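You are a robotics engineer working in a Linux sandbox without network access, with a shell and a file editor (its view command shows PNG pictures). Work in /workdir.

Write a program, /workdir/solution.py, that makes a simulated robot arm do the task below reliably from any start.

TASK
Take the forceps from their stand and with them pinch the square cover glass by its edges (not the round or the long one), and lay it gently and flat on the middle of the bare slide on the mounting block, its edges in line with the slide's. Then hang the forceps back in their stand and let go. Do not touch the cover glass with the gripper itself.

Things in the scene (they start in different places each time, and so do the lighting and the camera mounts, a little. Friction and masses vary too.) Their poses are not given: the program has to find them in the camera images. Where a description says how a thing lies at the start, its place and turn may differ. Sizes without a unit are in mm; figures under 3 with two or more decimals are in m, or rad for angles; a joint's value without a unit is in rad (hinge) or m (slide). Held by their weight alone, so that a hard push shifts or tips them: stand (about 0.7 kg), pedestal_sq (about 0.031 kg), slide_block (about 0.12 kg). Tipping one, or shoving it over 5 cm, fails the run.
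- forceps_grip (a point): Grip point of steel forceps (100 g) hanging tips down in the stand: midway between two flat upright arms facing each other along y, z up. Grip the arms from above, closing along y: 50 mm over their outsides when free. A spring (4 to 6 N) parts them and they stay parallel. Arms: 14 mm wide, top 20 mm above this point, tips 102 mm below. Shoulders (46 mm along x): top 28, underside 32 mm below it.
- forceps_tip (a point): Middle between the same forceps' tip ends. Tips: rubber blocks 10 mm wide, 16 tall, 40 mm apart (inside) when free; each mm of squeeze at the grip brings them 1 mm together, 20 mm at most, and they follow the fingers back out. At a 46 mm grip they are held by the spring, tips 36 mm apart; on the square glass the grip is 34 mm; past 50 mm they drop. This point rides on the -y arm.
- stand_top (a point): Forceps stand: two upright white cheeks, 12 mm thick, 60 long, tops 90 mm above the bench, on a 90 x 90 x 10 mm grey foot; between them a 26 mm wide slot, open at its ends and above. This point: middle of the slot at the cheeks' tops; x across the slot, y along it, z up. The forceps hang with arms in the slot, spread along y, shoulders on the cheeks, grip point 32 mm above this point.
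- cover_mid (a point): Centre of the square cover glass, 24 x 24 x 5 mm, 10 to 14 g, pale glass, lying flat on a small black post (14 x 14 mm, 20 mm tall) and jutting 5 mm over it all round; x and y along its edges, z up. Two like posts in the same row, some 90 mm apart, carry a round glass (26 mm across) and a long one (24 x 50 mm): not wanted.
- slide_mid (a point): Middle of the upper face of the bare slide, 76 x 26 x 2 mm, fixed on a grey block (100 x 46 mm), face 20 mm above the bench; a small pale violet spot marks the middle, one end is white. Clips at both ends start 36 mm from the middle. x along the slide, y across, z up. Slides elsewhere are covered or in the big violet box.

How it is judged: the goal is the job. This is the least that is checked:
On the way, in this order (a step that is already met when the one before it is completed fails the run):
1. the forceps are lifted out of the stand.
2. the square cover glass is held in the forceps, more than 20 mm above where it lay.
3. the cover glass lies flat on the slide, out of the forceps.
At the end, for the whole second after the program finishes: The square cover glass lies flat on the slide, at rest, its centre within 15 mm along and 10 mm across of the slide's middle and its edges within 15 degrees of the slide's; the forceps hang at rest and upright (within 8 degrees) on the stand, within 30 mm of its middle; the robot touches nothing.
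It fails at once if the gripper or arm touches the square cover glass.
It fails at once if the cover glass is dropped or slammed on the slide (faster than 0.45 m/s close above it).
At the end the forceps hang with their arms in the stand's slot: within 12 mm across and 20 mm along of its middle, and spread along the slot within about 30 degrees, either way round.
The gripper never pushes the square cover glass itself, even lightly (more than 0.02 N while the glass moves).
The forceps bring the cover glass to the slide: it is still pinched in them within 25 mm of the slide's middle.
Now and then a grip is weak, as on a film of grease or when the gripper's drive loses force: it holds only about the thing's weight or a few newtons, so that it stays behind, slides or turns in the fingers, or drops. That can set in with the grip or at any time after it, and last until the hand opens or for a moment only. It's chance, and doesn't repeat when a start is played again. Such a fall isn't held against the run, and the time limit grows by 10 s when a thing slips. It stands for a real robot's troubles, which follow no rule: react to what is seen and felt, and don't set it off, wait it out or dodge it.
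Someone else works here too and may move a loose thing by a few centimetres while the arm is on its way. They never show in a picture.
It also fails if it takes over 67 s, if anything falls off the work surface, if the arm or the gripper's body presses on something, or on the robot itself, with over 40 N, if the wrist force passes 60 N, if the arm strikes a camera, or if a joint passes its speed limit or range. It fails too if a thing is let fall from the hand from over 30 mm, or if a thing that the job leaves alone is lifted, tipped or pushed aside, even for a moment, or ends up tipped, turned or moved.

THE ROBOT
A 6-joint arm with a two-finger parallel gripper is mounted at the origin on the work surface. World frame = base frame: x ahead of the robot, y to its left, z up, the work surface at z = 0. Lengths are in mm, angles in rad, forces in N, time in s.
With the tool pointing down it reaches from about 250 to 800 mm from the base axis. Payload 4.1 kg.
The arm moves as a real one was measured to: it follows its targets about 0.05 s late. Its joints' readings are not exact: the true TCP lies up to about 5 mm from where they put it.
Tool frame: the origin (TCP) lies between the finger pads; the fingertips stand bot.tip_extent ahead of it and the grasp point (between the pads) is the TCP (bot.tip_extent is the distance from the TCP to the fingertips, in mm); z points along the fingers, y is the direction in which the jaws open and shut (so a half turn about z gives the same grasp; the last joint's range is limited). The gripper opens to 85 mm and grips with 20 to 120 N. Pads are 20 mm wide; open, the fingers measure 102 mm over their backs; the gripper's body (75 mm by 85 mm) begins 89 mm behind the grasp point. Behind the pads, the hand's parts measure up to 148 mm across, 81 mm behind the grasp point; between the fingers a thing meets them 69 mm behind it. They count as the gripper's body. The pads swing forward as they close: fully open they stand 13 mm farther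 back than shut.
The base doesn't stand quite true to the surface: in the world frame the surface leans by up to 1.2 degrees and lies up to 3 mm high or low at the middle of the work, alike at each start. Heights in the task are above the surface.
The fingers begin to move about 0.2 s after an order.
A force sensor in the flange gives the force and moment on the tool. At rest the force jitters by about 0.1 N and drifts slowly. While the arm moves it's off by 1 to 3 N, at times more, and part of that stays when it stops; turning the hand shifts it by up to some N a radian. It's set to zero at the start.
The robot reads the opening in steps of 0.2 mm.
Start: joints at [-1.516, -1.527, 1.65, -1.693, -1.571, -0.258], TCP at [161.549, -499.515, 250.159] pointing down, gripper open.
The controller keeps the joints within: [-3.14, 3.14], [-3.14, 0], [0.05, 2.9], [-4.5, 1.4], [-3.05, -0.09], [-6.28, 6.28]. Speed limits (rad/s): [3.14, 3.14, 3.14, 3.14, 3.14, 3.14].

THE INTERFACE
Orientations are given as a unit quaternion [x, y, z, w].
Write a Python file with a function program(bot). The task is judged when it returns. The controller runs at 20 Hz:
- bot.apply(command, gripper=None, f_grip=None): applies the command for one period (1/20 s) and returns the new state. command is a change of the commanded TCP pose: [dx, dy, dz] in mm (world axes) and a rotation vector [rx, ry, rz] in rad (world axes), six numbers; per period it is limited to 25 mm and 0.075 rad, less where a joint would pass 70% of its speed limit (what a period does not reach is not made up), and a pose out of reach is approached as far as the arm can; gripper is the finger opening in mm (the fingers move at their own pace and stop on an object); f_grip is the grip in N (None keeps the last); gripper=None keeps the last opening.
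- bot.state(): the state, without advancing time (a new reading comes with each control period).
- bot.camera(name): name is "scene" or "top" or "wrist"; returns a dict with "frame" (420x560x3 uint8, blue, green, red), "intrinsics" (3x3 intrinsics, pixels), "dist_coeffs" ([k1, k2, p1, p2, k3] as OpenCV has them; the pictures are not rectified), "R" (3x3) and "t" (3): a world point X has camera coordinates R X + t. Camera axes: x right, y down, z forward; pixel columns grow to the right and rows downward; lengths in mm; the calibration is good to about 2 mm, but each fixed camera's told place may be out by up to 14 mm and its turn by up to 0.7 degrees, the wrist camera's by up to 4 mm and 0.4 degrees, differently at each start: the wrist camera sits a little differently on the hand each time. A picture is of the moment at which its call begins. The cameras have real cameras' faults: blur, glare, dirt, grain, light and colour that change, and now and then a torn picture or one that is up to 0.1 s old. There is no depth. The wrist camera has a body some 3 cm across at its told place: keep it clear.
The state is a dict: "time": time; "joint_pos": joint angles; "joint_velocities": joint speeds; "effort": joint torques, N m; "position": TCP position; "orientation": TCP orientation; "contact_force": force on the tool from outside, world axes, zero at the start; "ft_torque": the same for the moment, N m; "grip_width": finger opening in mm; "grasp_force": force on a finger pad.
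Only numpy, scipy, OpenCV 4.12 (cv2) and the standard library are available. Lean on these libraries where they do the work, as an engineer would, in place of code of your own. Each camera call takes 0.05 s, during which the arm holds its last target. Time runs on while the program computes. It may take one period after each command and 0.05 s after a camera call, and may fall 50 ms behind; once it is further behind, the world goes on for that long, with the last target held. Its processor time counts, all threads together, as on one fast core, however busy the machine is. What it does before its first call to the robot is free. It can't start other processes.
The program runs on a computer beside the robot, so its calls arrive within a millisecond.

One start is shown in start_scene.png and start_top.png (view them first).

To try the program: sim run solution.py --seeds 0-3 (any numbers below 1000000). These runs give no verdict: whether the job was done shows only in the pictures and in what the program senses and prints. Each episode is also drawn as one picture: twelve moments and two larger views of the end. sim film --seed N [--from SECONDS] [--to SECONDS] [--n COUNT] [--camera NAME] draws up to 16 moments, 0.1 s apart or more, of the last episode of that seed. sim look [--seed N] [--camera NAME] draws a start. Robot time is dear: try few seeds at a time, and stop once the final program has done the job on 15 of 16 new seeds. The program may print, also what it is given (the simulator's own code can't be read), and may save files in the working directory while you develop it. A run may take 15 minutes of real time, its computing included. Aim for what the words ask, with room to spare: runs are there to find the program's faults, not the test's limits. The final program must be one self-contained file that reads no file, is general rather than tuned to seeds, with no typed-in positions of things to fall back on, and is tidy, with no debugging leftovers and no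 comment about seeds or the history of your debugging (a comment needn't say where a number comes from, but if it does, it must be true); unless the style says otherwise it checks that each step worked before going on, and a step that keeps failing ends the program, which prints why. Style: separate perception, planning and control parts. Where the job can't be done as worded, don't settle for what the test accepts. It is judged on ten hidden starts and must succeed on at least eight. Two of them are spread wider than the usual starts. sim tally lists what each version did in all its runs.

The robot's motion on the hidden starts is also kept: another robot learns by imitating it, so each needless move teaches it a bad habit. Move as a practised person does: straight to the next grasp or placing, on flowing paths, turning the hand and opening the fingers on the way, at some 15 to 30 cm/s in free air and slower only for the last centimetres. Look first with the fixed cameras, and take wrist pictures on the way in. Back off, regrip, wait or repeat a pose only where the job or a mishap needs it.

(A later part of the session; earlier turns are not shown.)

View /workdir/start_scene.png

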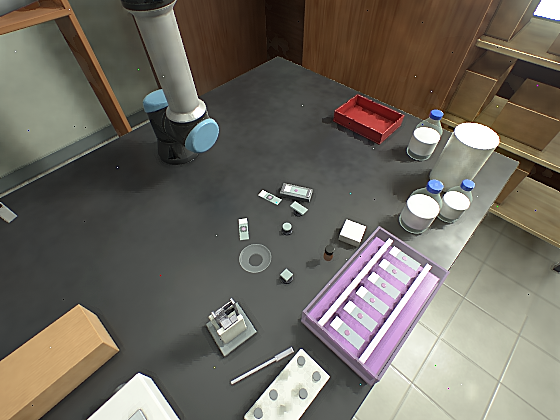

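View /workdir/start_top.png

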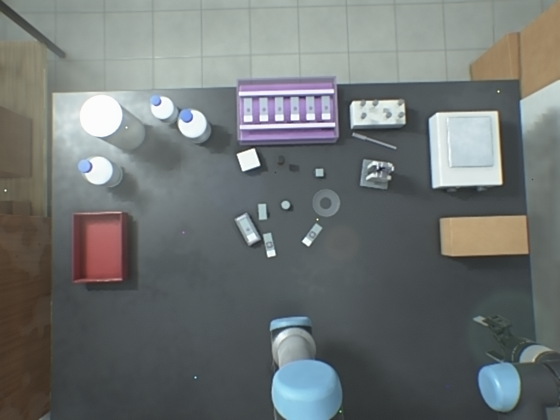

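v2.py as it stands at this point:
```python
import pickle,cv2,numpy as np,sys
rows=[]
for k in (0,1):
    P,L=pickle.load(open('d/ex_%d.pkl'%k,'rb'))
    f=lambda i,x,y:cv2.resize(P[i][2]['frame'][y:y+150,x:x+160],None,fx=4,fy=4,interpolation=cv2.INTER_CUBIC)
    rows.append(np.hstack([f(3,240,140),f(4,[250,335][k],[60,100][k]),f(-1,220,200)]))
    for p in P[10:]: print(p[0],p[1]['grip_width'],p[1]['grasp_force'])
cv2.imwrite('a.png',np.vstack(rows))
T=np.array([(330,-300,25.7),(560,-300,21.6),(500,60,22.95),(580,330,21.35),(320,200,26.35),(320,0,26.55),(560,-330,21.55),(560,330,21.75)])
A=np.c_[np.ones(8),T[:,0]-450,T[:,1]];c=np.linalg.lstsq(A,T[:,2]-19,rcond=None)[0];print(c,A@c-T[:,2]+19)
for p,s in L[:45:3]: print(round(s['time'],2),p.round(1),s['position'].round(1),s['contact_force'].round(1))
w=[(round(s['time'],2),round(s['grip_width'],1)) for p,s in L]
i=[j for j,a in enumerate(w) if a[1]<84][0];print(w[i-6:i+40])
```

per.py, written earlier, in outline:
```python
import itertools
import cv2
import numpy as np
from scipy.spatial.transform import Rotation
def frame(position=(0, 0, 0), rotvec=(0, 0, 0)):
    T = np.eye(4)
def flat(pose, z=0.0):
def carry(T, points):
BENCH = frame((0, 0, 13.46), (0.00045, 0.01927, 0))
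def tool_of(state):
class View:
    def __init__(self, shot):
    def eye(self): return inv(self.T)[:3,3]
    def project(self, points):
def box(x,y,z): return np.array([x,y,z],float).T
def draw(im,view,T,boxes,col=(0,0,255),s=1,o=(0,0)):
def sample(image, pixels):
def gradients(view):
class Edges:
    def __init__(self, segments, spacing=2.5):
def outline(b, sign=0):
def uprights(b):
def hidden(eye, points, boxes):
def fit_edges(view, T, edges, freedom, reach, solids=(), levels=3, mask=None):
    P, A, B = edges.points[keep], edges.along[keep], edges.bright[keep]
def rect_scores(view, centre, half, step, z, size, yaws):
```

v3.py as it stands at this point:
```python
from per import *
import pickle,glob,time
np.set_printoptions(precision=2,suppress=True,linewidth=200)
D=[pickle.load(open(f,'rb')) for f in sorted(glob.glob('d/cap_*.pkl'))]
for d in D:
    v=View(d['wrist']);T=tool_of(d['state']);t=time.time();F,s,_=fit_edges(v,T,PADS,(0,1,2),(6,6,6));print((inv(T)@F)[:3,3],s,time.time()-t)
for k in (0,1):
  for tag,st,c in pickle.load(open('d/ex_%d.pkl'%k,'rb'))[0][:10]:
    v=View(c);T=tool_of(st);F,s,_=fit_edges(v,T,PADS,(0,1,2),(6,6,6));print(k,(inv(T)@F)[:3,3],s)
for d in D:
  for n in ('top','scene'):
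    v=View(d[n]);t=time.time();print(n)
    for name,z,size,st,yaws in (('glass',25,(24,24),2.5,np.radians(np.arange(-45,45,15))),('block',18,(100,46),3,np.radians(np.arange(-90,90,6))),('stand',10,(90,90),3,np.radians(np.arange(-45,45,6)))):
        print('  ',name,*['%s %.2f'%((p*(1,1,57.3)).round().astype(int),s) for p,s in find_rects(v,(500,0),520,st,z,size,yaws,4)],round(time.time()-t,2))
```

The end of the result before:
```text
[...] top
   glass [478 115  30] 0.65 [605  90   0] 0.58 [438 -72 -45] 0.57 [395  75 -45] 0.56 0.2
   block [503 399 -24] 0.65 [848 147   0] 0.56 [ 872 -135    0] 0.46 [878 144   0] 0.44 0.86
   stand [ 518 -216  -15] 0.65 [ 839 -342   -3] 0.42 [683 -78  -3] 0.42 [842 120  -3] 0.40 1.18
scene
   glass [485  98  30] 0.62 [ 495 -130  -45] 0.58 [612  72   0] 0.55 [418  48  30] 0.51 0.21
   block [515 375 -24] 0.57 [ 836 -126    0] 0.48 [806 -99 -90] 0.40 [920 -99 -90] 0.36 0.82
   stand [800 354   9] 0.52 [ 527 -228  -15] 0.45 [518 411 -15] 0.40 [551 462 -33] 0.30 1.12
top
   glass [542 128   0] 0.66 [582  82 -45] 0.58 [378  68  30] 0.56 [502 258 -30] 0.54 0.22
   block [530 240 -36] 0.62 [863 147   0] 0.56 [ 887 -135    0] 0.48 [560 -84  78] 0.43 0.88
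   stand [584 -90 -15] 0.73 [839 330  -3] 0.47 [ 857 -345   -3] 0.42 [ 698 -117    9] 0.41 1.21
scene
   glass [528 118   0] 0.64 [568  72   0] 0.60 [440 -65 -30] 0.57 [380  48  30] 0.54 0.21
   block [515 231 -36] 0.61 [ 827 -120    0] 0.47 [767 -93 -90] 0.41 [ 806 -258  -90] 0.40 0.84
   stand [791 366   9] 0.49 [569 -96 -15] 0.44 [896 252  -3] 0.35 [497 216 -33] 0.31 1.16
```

```bash
cd /workdir; (cat per.py; sed -n '2,/^def program/p' ex.py | head -n -1; cat <<'E'
import pickle
def down(yaw): return Ro.from_matrix(BENCH[:3,:3])*Ro.from_euler('z',yaw)*Ro.from_quat([1,0,0,0])
W=lambda *p:carry(BENCH,np.array(p,float))
FOOT=Edges(outline(box((-45,45),(-45,45),(0,10)),1))
def program(bot):
    a=A(bot);top=View(bot.camera('top'))
    v=View(bot.camera('wrist'));T=tool_of(bot.state());fix=inv(T)@fit_edges(v,T,PADS,(0,1,2),(6,6,6))[0]
    def look(tag):
        a.pic(tag);v=View(a.pics[-1][2]);T=tool_of(a.pics[-1][1]);v.T=v.T@T@fix@inv(T);return v
    st=find_rects(top,(450,0),350,3,10,(90,90),np.radians(np.arange(-45,45,6)))[0][0]
    gl=find_rects(top,(450,0),350,2.5,25,(24,24),np.radians(np.arange(-45,45,15)))[0][0]
    a.move(W(st[0]-30,st[1],200),st[2]);v=look('s')
    st=find_rects(v,st,100,1.5,10,(90,90),st[2]+np.radians(np.arange(-8,9,2)))[0][0]
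    F=fit_edges(v,flat(st),FOOT,(0,1,5),(3,3,.04))[0];st=np.array([F[0,3],F[1,3],np.arctan2(F[1,0],F[0,0])]);print(st)
    a.move(W(*st[:2],170),st[2]);look('s170');a.move(W(*st[:2],124),st[2]);look('s124')
    def show(n,g=None):
        for i in range(n):
            s=a.wait(1,g);print(round(s['time'],2),round(s['grip_width'],1),round(s['grasp_force'],1),s['contact_force'].round(1))
    show(14,46);look('held')
    a.move(W(*st[:2],215),st[2]);look('up');show(2)
    a.move(W(gl[0]-25,gl[1],215),0);v=look('g')
    a.move(W(gl[0]-25,gl[1],160),0);v=look('g')
    gl=find_rects(v,gl,60,1,25,(24,24),np.radians(np.arange(-45,45,4)))[0][0];print(gl)
    a.move(W(*gl[:2],150),gl[2]);look('g150');a.move(W(*gl[:2],124),gl[2]);look('g124')
    show(10,28);look('pinch');a.move(W(*gl[:2],160),gl[2]);look('lift');a.move(W(*gl[:2],124),gl[2],50);a.wait(10,46)
    a.move(W(*gl[:2],215),gl[2]);a.move(W(320,0,215),0);
    for w in (46,34):
        a.move(W(320,0,109),0,g=w);f0=a.wait(8)['contact_force'][2]
        for i in range(80):
            s=a.to(a.p-[0,0,.2],a.r)
            if s['contact_force'][2]-f0>2.5:break
        print(w,tool_of(s)[2,3],[float(round(l[1]['contact_force'][2]-f0,2)) for l in a.log[-8:]])
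    a.move(W(320,0,215),0,g=46);a.move(W(*st[:2],215),st[2]);look('back');a.move(W(*st[:2],130),st[2]);f0=a.wait(3)['contact_force'][2]
    for i in range(40):
        s=a.to(a.p-[0,0,.3],a.r)
        if s['contact_force'][2]-f0>2.5:break
    print(tool_of(s)[2,3],[float(round(l[1]['contact_force'][2]-f0,2)) for l in a.log[-8:]])
    a.wait(10,80);a.move(W(*st[:2],180),st[2])
    pickle.dump((a.pics,a.log,fix,st,gl),open('/workdir/d/ey.pkl','wb'))
E
) > ey.py; sim run ey.py --seeds 3; cat > v2.py <<'E'
import pickle,cv2,numpy as np,sys
P=pickle.load(open('d/ey.pkl','rb'))[0]
ims=[cv2.putText(cv2.resize(p[2]['frame'][130:330,200:400],None,fx=2.4,fy=2.4,interpolation=cv2.INTER_CUBIC),p[0],(5,20),0,.7,(0,0,255),2) for p in P]
cv2.imwrite('a.png',np.vstack([np.hstack(ims[i:i+4]) for i in range(0,12,4)]))
E
python3 v2.py
```

View /workdir/a.png

```text
seed 3: ran (31.53 s, 0.23 s of it while the program computed)
  peaks (forces smoothed over 0.04 s; joint_speed as a share of its limit): {'wrist_N': 2.64, 'joint_speed': 0.27}
  printed:
    [ 5.61401240e+02 -2.12318582e+02 -1.18532925e-02]
    4.53 85.4 0.0 [-2.2 -0.3  0. ]
    4.58 85.4 0.0 [-2.1 -0.3  0. ]
    4.63 85.4 0.0 [-2.  -0.3 -0.2]
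    4.68 85.4 0.0 [-1.8 -0.1 -0. ]
    4.73 79.4 0.0 [-2.1 -0.3 -0.2]
    4.78 72.1 0.0 [-1.8 -0.4 -0.3]
    4.83 64.6 0.0 [-1.9 -0.2 -0.3]
    4.88 57.1 0.0 [-2.1 -0.4 -0.1]
    4.93 49.6 0.0 [-2.  -0.2 -0.2]
    4.98 46.2 0.0 [-2.1 -0.1 -0.2]
    5.03 46.0 0.0 [-1.9 -0.1 -0.1]
    5.08 46.0 0.0 [-2.  -0.4 -0.1]
    5.13 46.0 0.0 [-1.9 -0.4 -0.1]
    5.18 46.0 0.0 [-2.  -0.1 -0.2]
    6.23 46.0 0.0 [-1.4  0.3 -0.4]
    6.28 46.0 0.0 [-1.1  0.4 -0.5]
    [ 5.83500000e+02 -2.05000000e+01 -1.57079633e-01]
    9.33 46.0 0.0 [-1.6  0.  -0.1]
    9.38 46.0 0.0 [-1.6  0.  -0.3]
    9.43 46.0 0.0 [-1.7  0.2 -0.2]
    9.48 46.0 0.0 [-1.8  0.1 -0.1]
    9.53 40.2 0.0 [-1.7  0.2 -0.2]
    9.58 32.7 0.0 [-1.5  0.1 -0.4]
    9.63 28.3 0.0 [-1.7  0.1 -0.2]
    9.68 28.1 0.0 [-1.7  0.2 -0.3]
    9.73 28.1 0.0 [-1.6  0.1 -0.2]
    9.78 28.1 0.0 [-1.6  0.1 -0.2]
    46 93.1718628940505 [0.03, -0.09, 0.1, 0.19, 0.38, 0.08, 0.06, 0.07]
    34 93.17224759300899 [0.56, 0.42, 0.7, 0.5, 0.93, 0.57, 0.93, 0.93]
    118.25652528052895 [0.02, -0.01, -0.02, -0.22, -0.16, -0.04, 0.23, 0.22]
seed 3 drawn, picture: /workdir/pics/film_17_3.png
1 run
```

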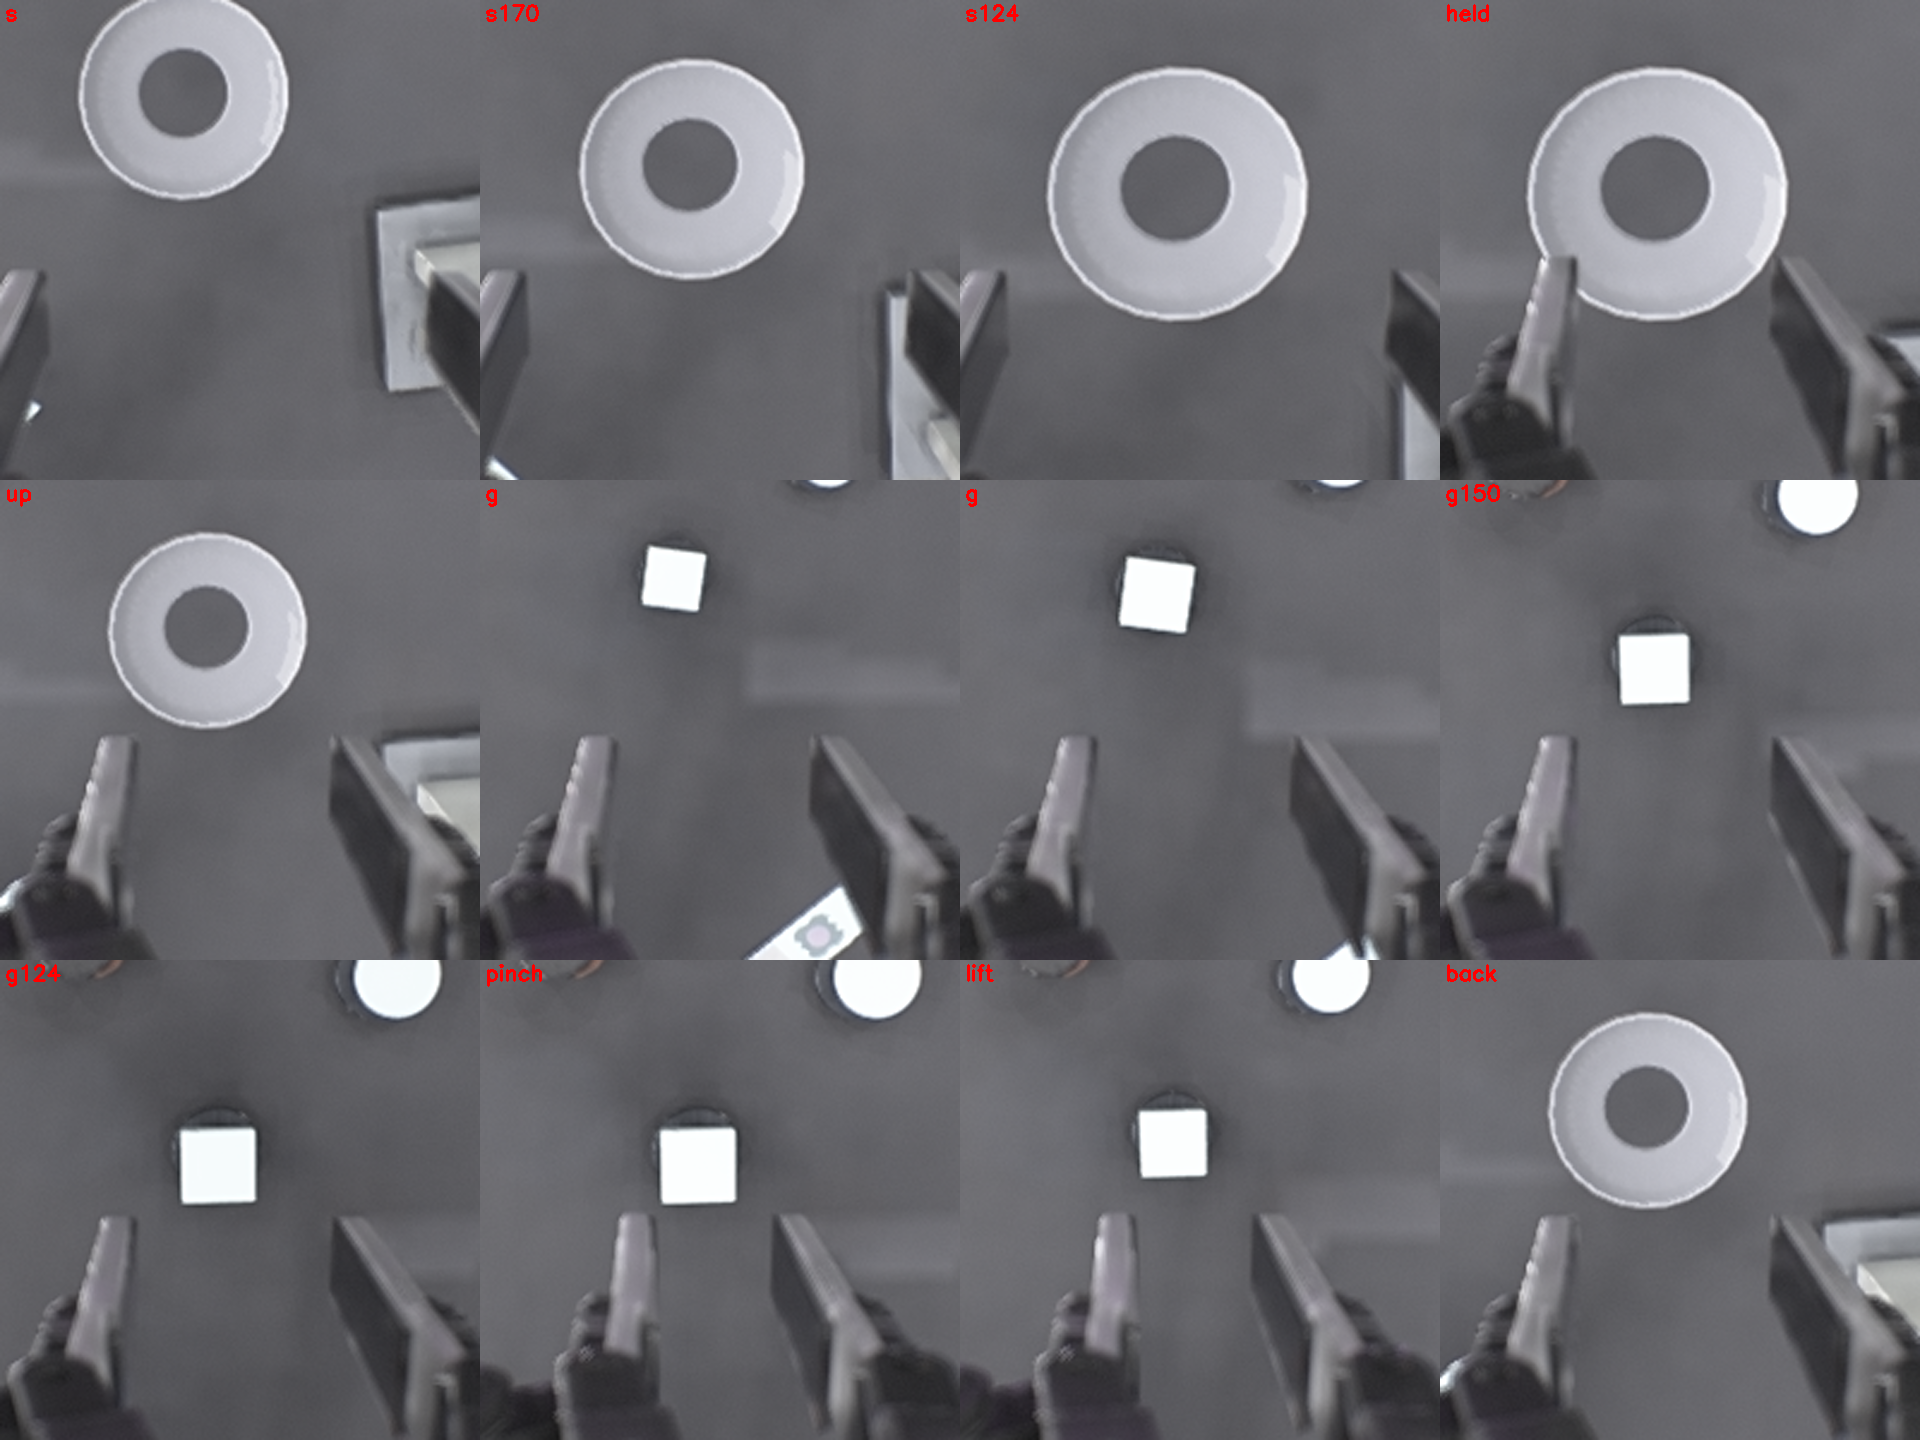

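```bash
cd /workdir; sed -i 's/st=find_rects(top,(450,0),350,3/st=find_rects(top,(450,0),460,3/' ey.py; sim run ey.py --seeds 3; python3 v2.py
```

View /workdir/a.png

```text
seed 3: ran (24.45 s, 0.35 s of it while the program computed)
  peaks (forces smoothed over 0.04 s; joint_speed as a share of its limit): {'wrist_N': 4.97, 'joint_speed': 0.27}
  printed:
    [ 4.64215341e+02 -3.45753654e+02  7.24664626e-02]
    3.8 85.4 0.0 [-1.9 -0.1 -0.5]
    3.85 85.4 0.0 [-2.  -0.2 -0.5]
    3.9 85.4 0.0 [-2.  -0.  -0.4]
    3.95 85.4 0.0 [-1.8 -0.1 -0.6]
    4.0 79.4 0.0 [-1.9  0.1 -0.7]
    4.05 72.1 0.0 [-2.1 -0.  -0.7]
    4.1 64.6 0.0 [-2.1  0.1 -0.7]
    4.15 57.1 0.0 [-1.9 -0.  -0.7]
    4.2 49.6 5.2 [-2.5  3.8  5.6]
    4.25 46.2 5.0 [-1.8 -1.2  4. ]
    4.3 46.2 5.1 [-1.6 -1.2  4.4]
    4.35 46.2 5.1 [-1.9 -1.2  4. ]
    4.4 46.2 5.1 [-1.6 -1.3  4.2]
    4.45 46.2 5.1 [-1.7 -1.4  4.1]
    5.5 46.0 4.5 [-1.5 -0.1 -1.8]
    5.55 46.0 4.5 [-1.3 -0.2 -1.7]
    [ 5.83500000e+02 -2.05000000e+01 -1.57079633e-01]
    9.45 46.0 4.5 [-1.6 -0.2 -1.2]
    9.5 46.0 4.5 [-1.7 -0.  -1.3]
    9.55 46.0 4.5 [-1.9  0.1 -1.3]
    9.6 46.0 4.5 [-1.8 -0.  -1.3]
    9.65 40.2 4.6 [-1.8 -0.5 -1.6]
    9.7 32.7 10.3 [-2.5  0.2  1.5]
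    9.75 31.0 19.9 [-1.4  0.1  0.7]
    9.8 31.0 19.7 [-1.5  0.1  0.7]
    9.85 31.0 19.7 [-1.4  0.3  0.7]
    9.9 31.0 19.7 [-1.5  0.2  0.8]
    46 105.14179597825509 [0.47, 0.31, -0.02, -0.06, 0.14, 0.26, 0.54, 3.78]
    34 106.64489558837028 [0.21, 0.36, 0.11, 0.21, 0.26, 0.18, 2.18, 4.8]
    124.56875124307582 [-0.51, -0.51, -0.37, -0.42, -0.37, -0.39, -0.21, 4.38]
seed 3 drawn, picture: /workdir/pics/film_18_3.png
1 run
```

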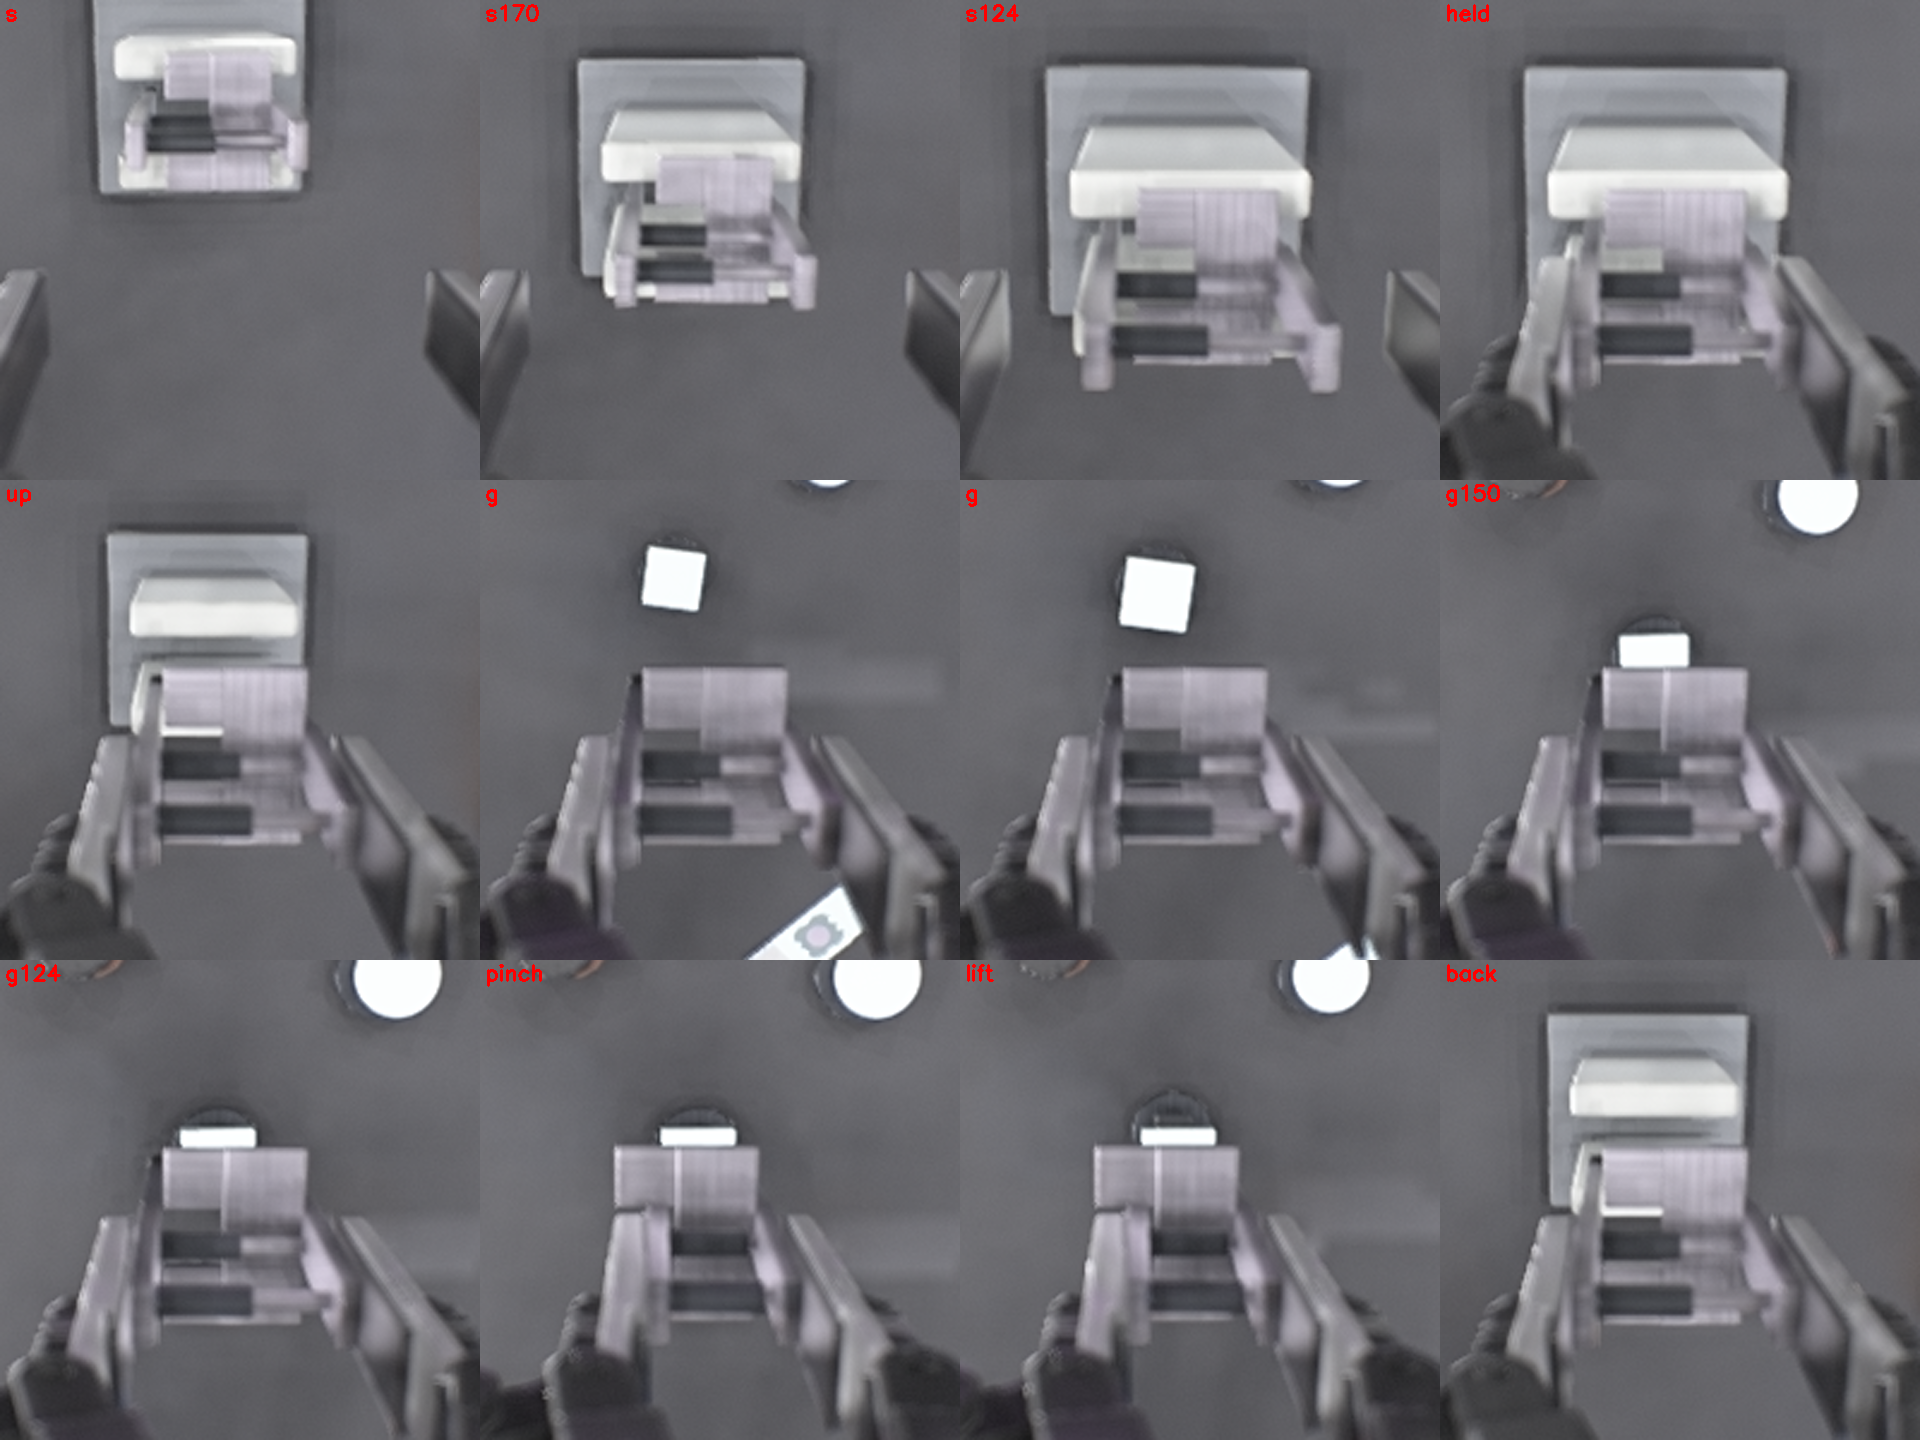

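```bash
cd /workdir; cat > v3.py <<'E'
from per import *
import pickle
P,_,fix,st,gl=pickle.load(open('d/ey.pkl','rb'))
print(fix[:3,3])
STAND=[box((-45,45),(-45,45),(0,10)),box((13,25),(-30,30),(10,90)),box((-25,-13),(-30,30),(10,90))]
def FOR(w): return [box((-23,23),(-18,18),(-32,-28)),box((-7,7),(w/2-4,w/2),(-86,20)),box((-7,7),(-w/2,4-w/2),(-86,20)),box((-3,3),(0,w/2-4),(9,15)),box((-3,3),(0,w/2-4),(-15,-9))]
ims=[]
for i in (0,1,2,4,6,10):
    tag,s,c=P[i];v=View(c);T=tool_of(s);v.T=v.T@T@fix@inv(T);o=(225,[110,140,150,150,150,150][len(ims)]);k=4.2
    im=cv2.resize(v.bgr[o[1]:o[1]+170,225:375],None,fx=k,fy=k,interpolation=cv2.INTER_CUBIC)
    if i<5: draw(im,v,flat(st),STAND,s=k,o=o)
    if i<3: draw(im,v,flat(st,122),FOR(50),(0,255,0),s=k,o=o)
    else: draw(im,v,T@frame((0,0,2.65+(i==10)*1.7),(np.pi,0,0)),FOR(s['grip_width']),(0,255,0),s=k,o=o)
    ims.append(im)
cv2.imwrite('a.png',np.vstack([np.hstack(ims[i:i+3]) for i in (0,3)]))
E
python3 v3.py
```

View /workdir/a.png

```text
[ 1.62  0.78 -2.76]
```

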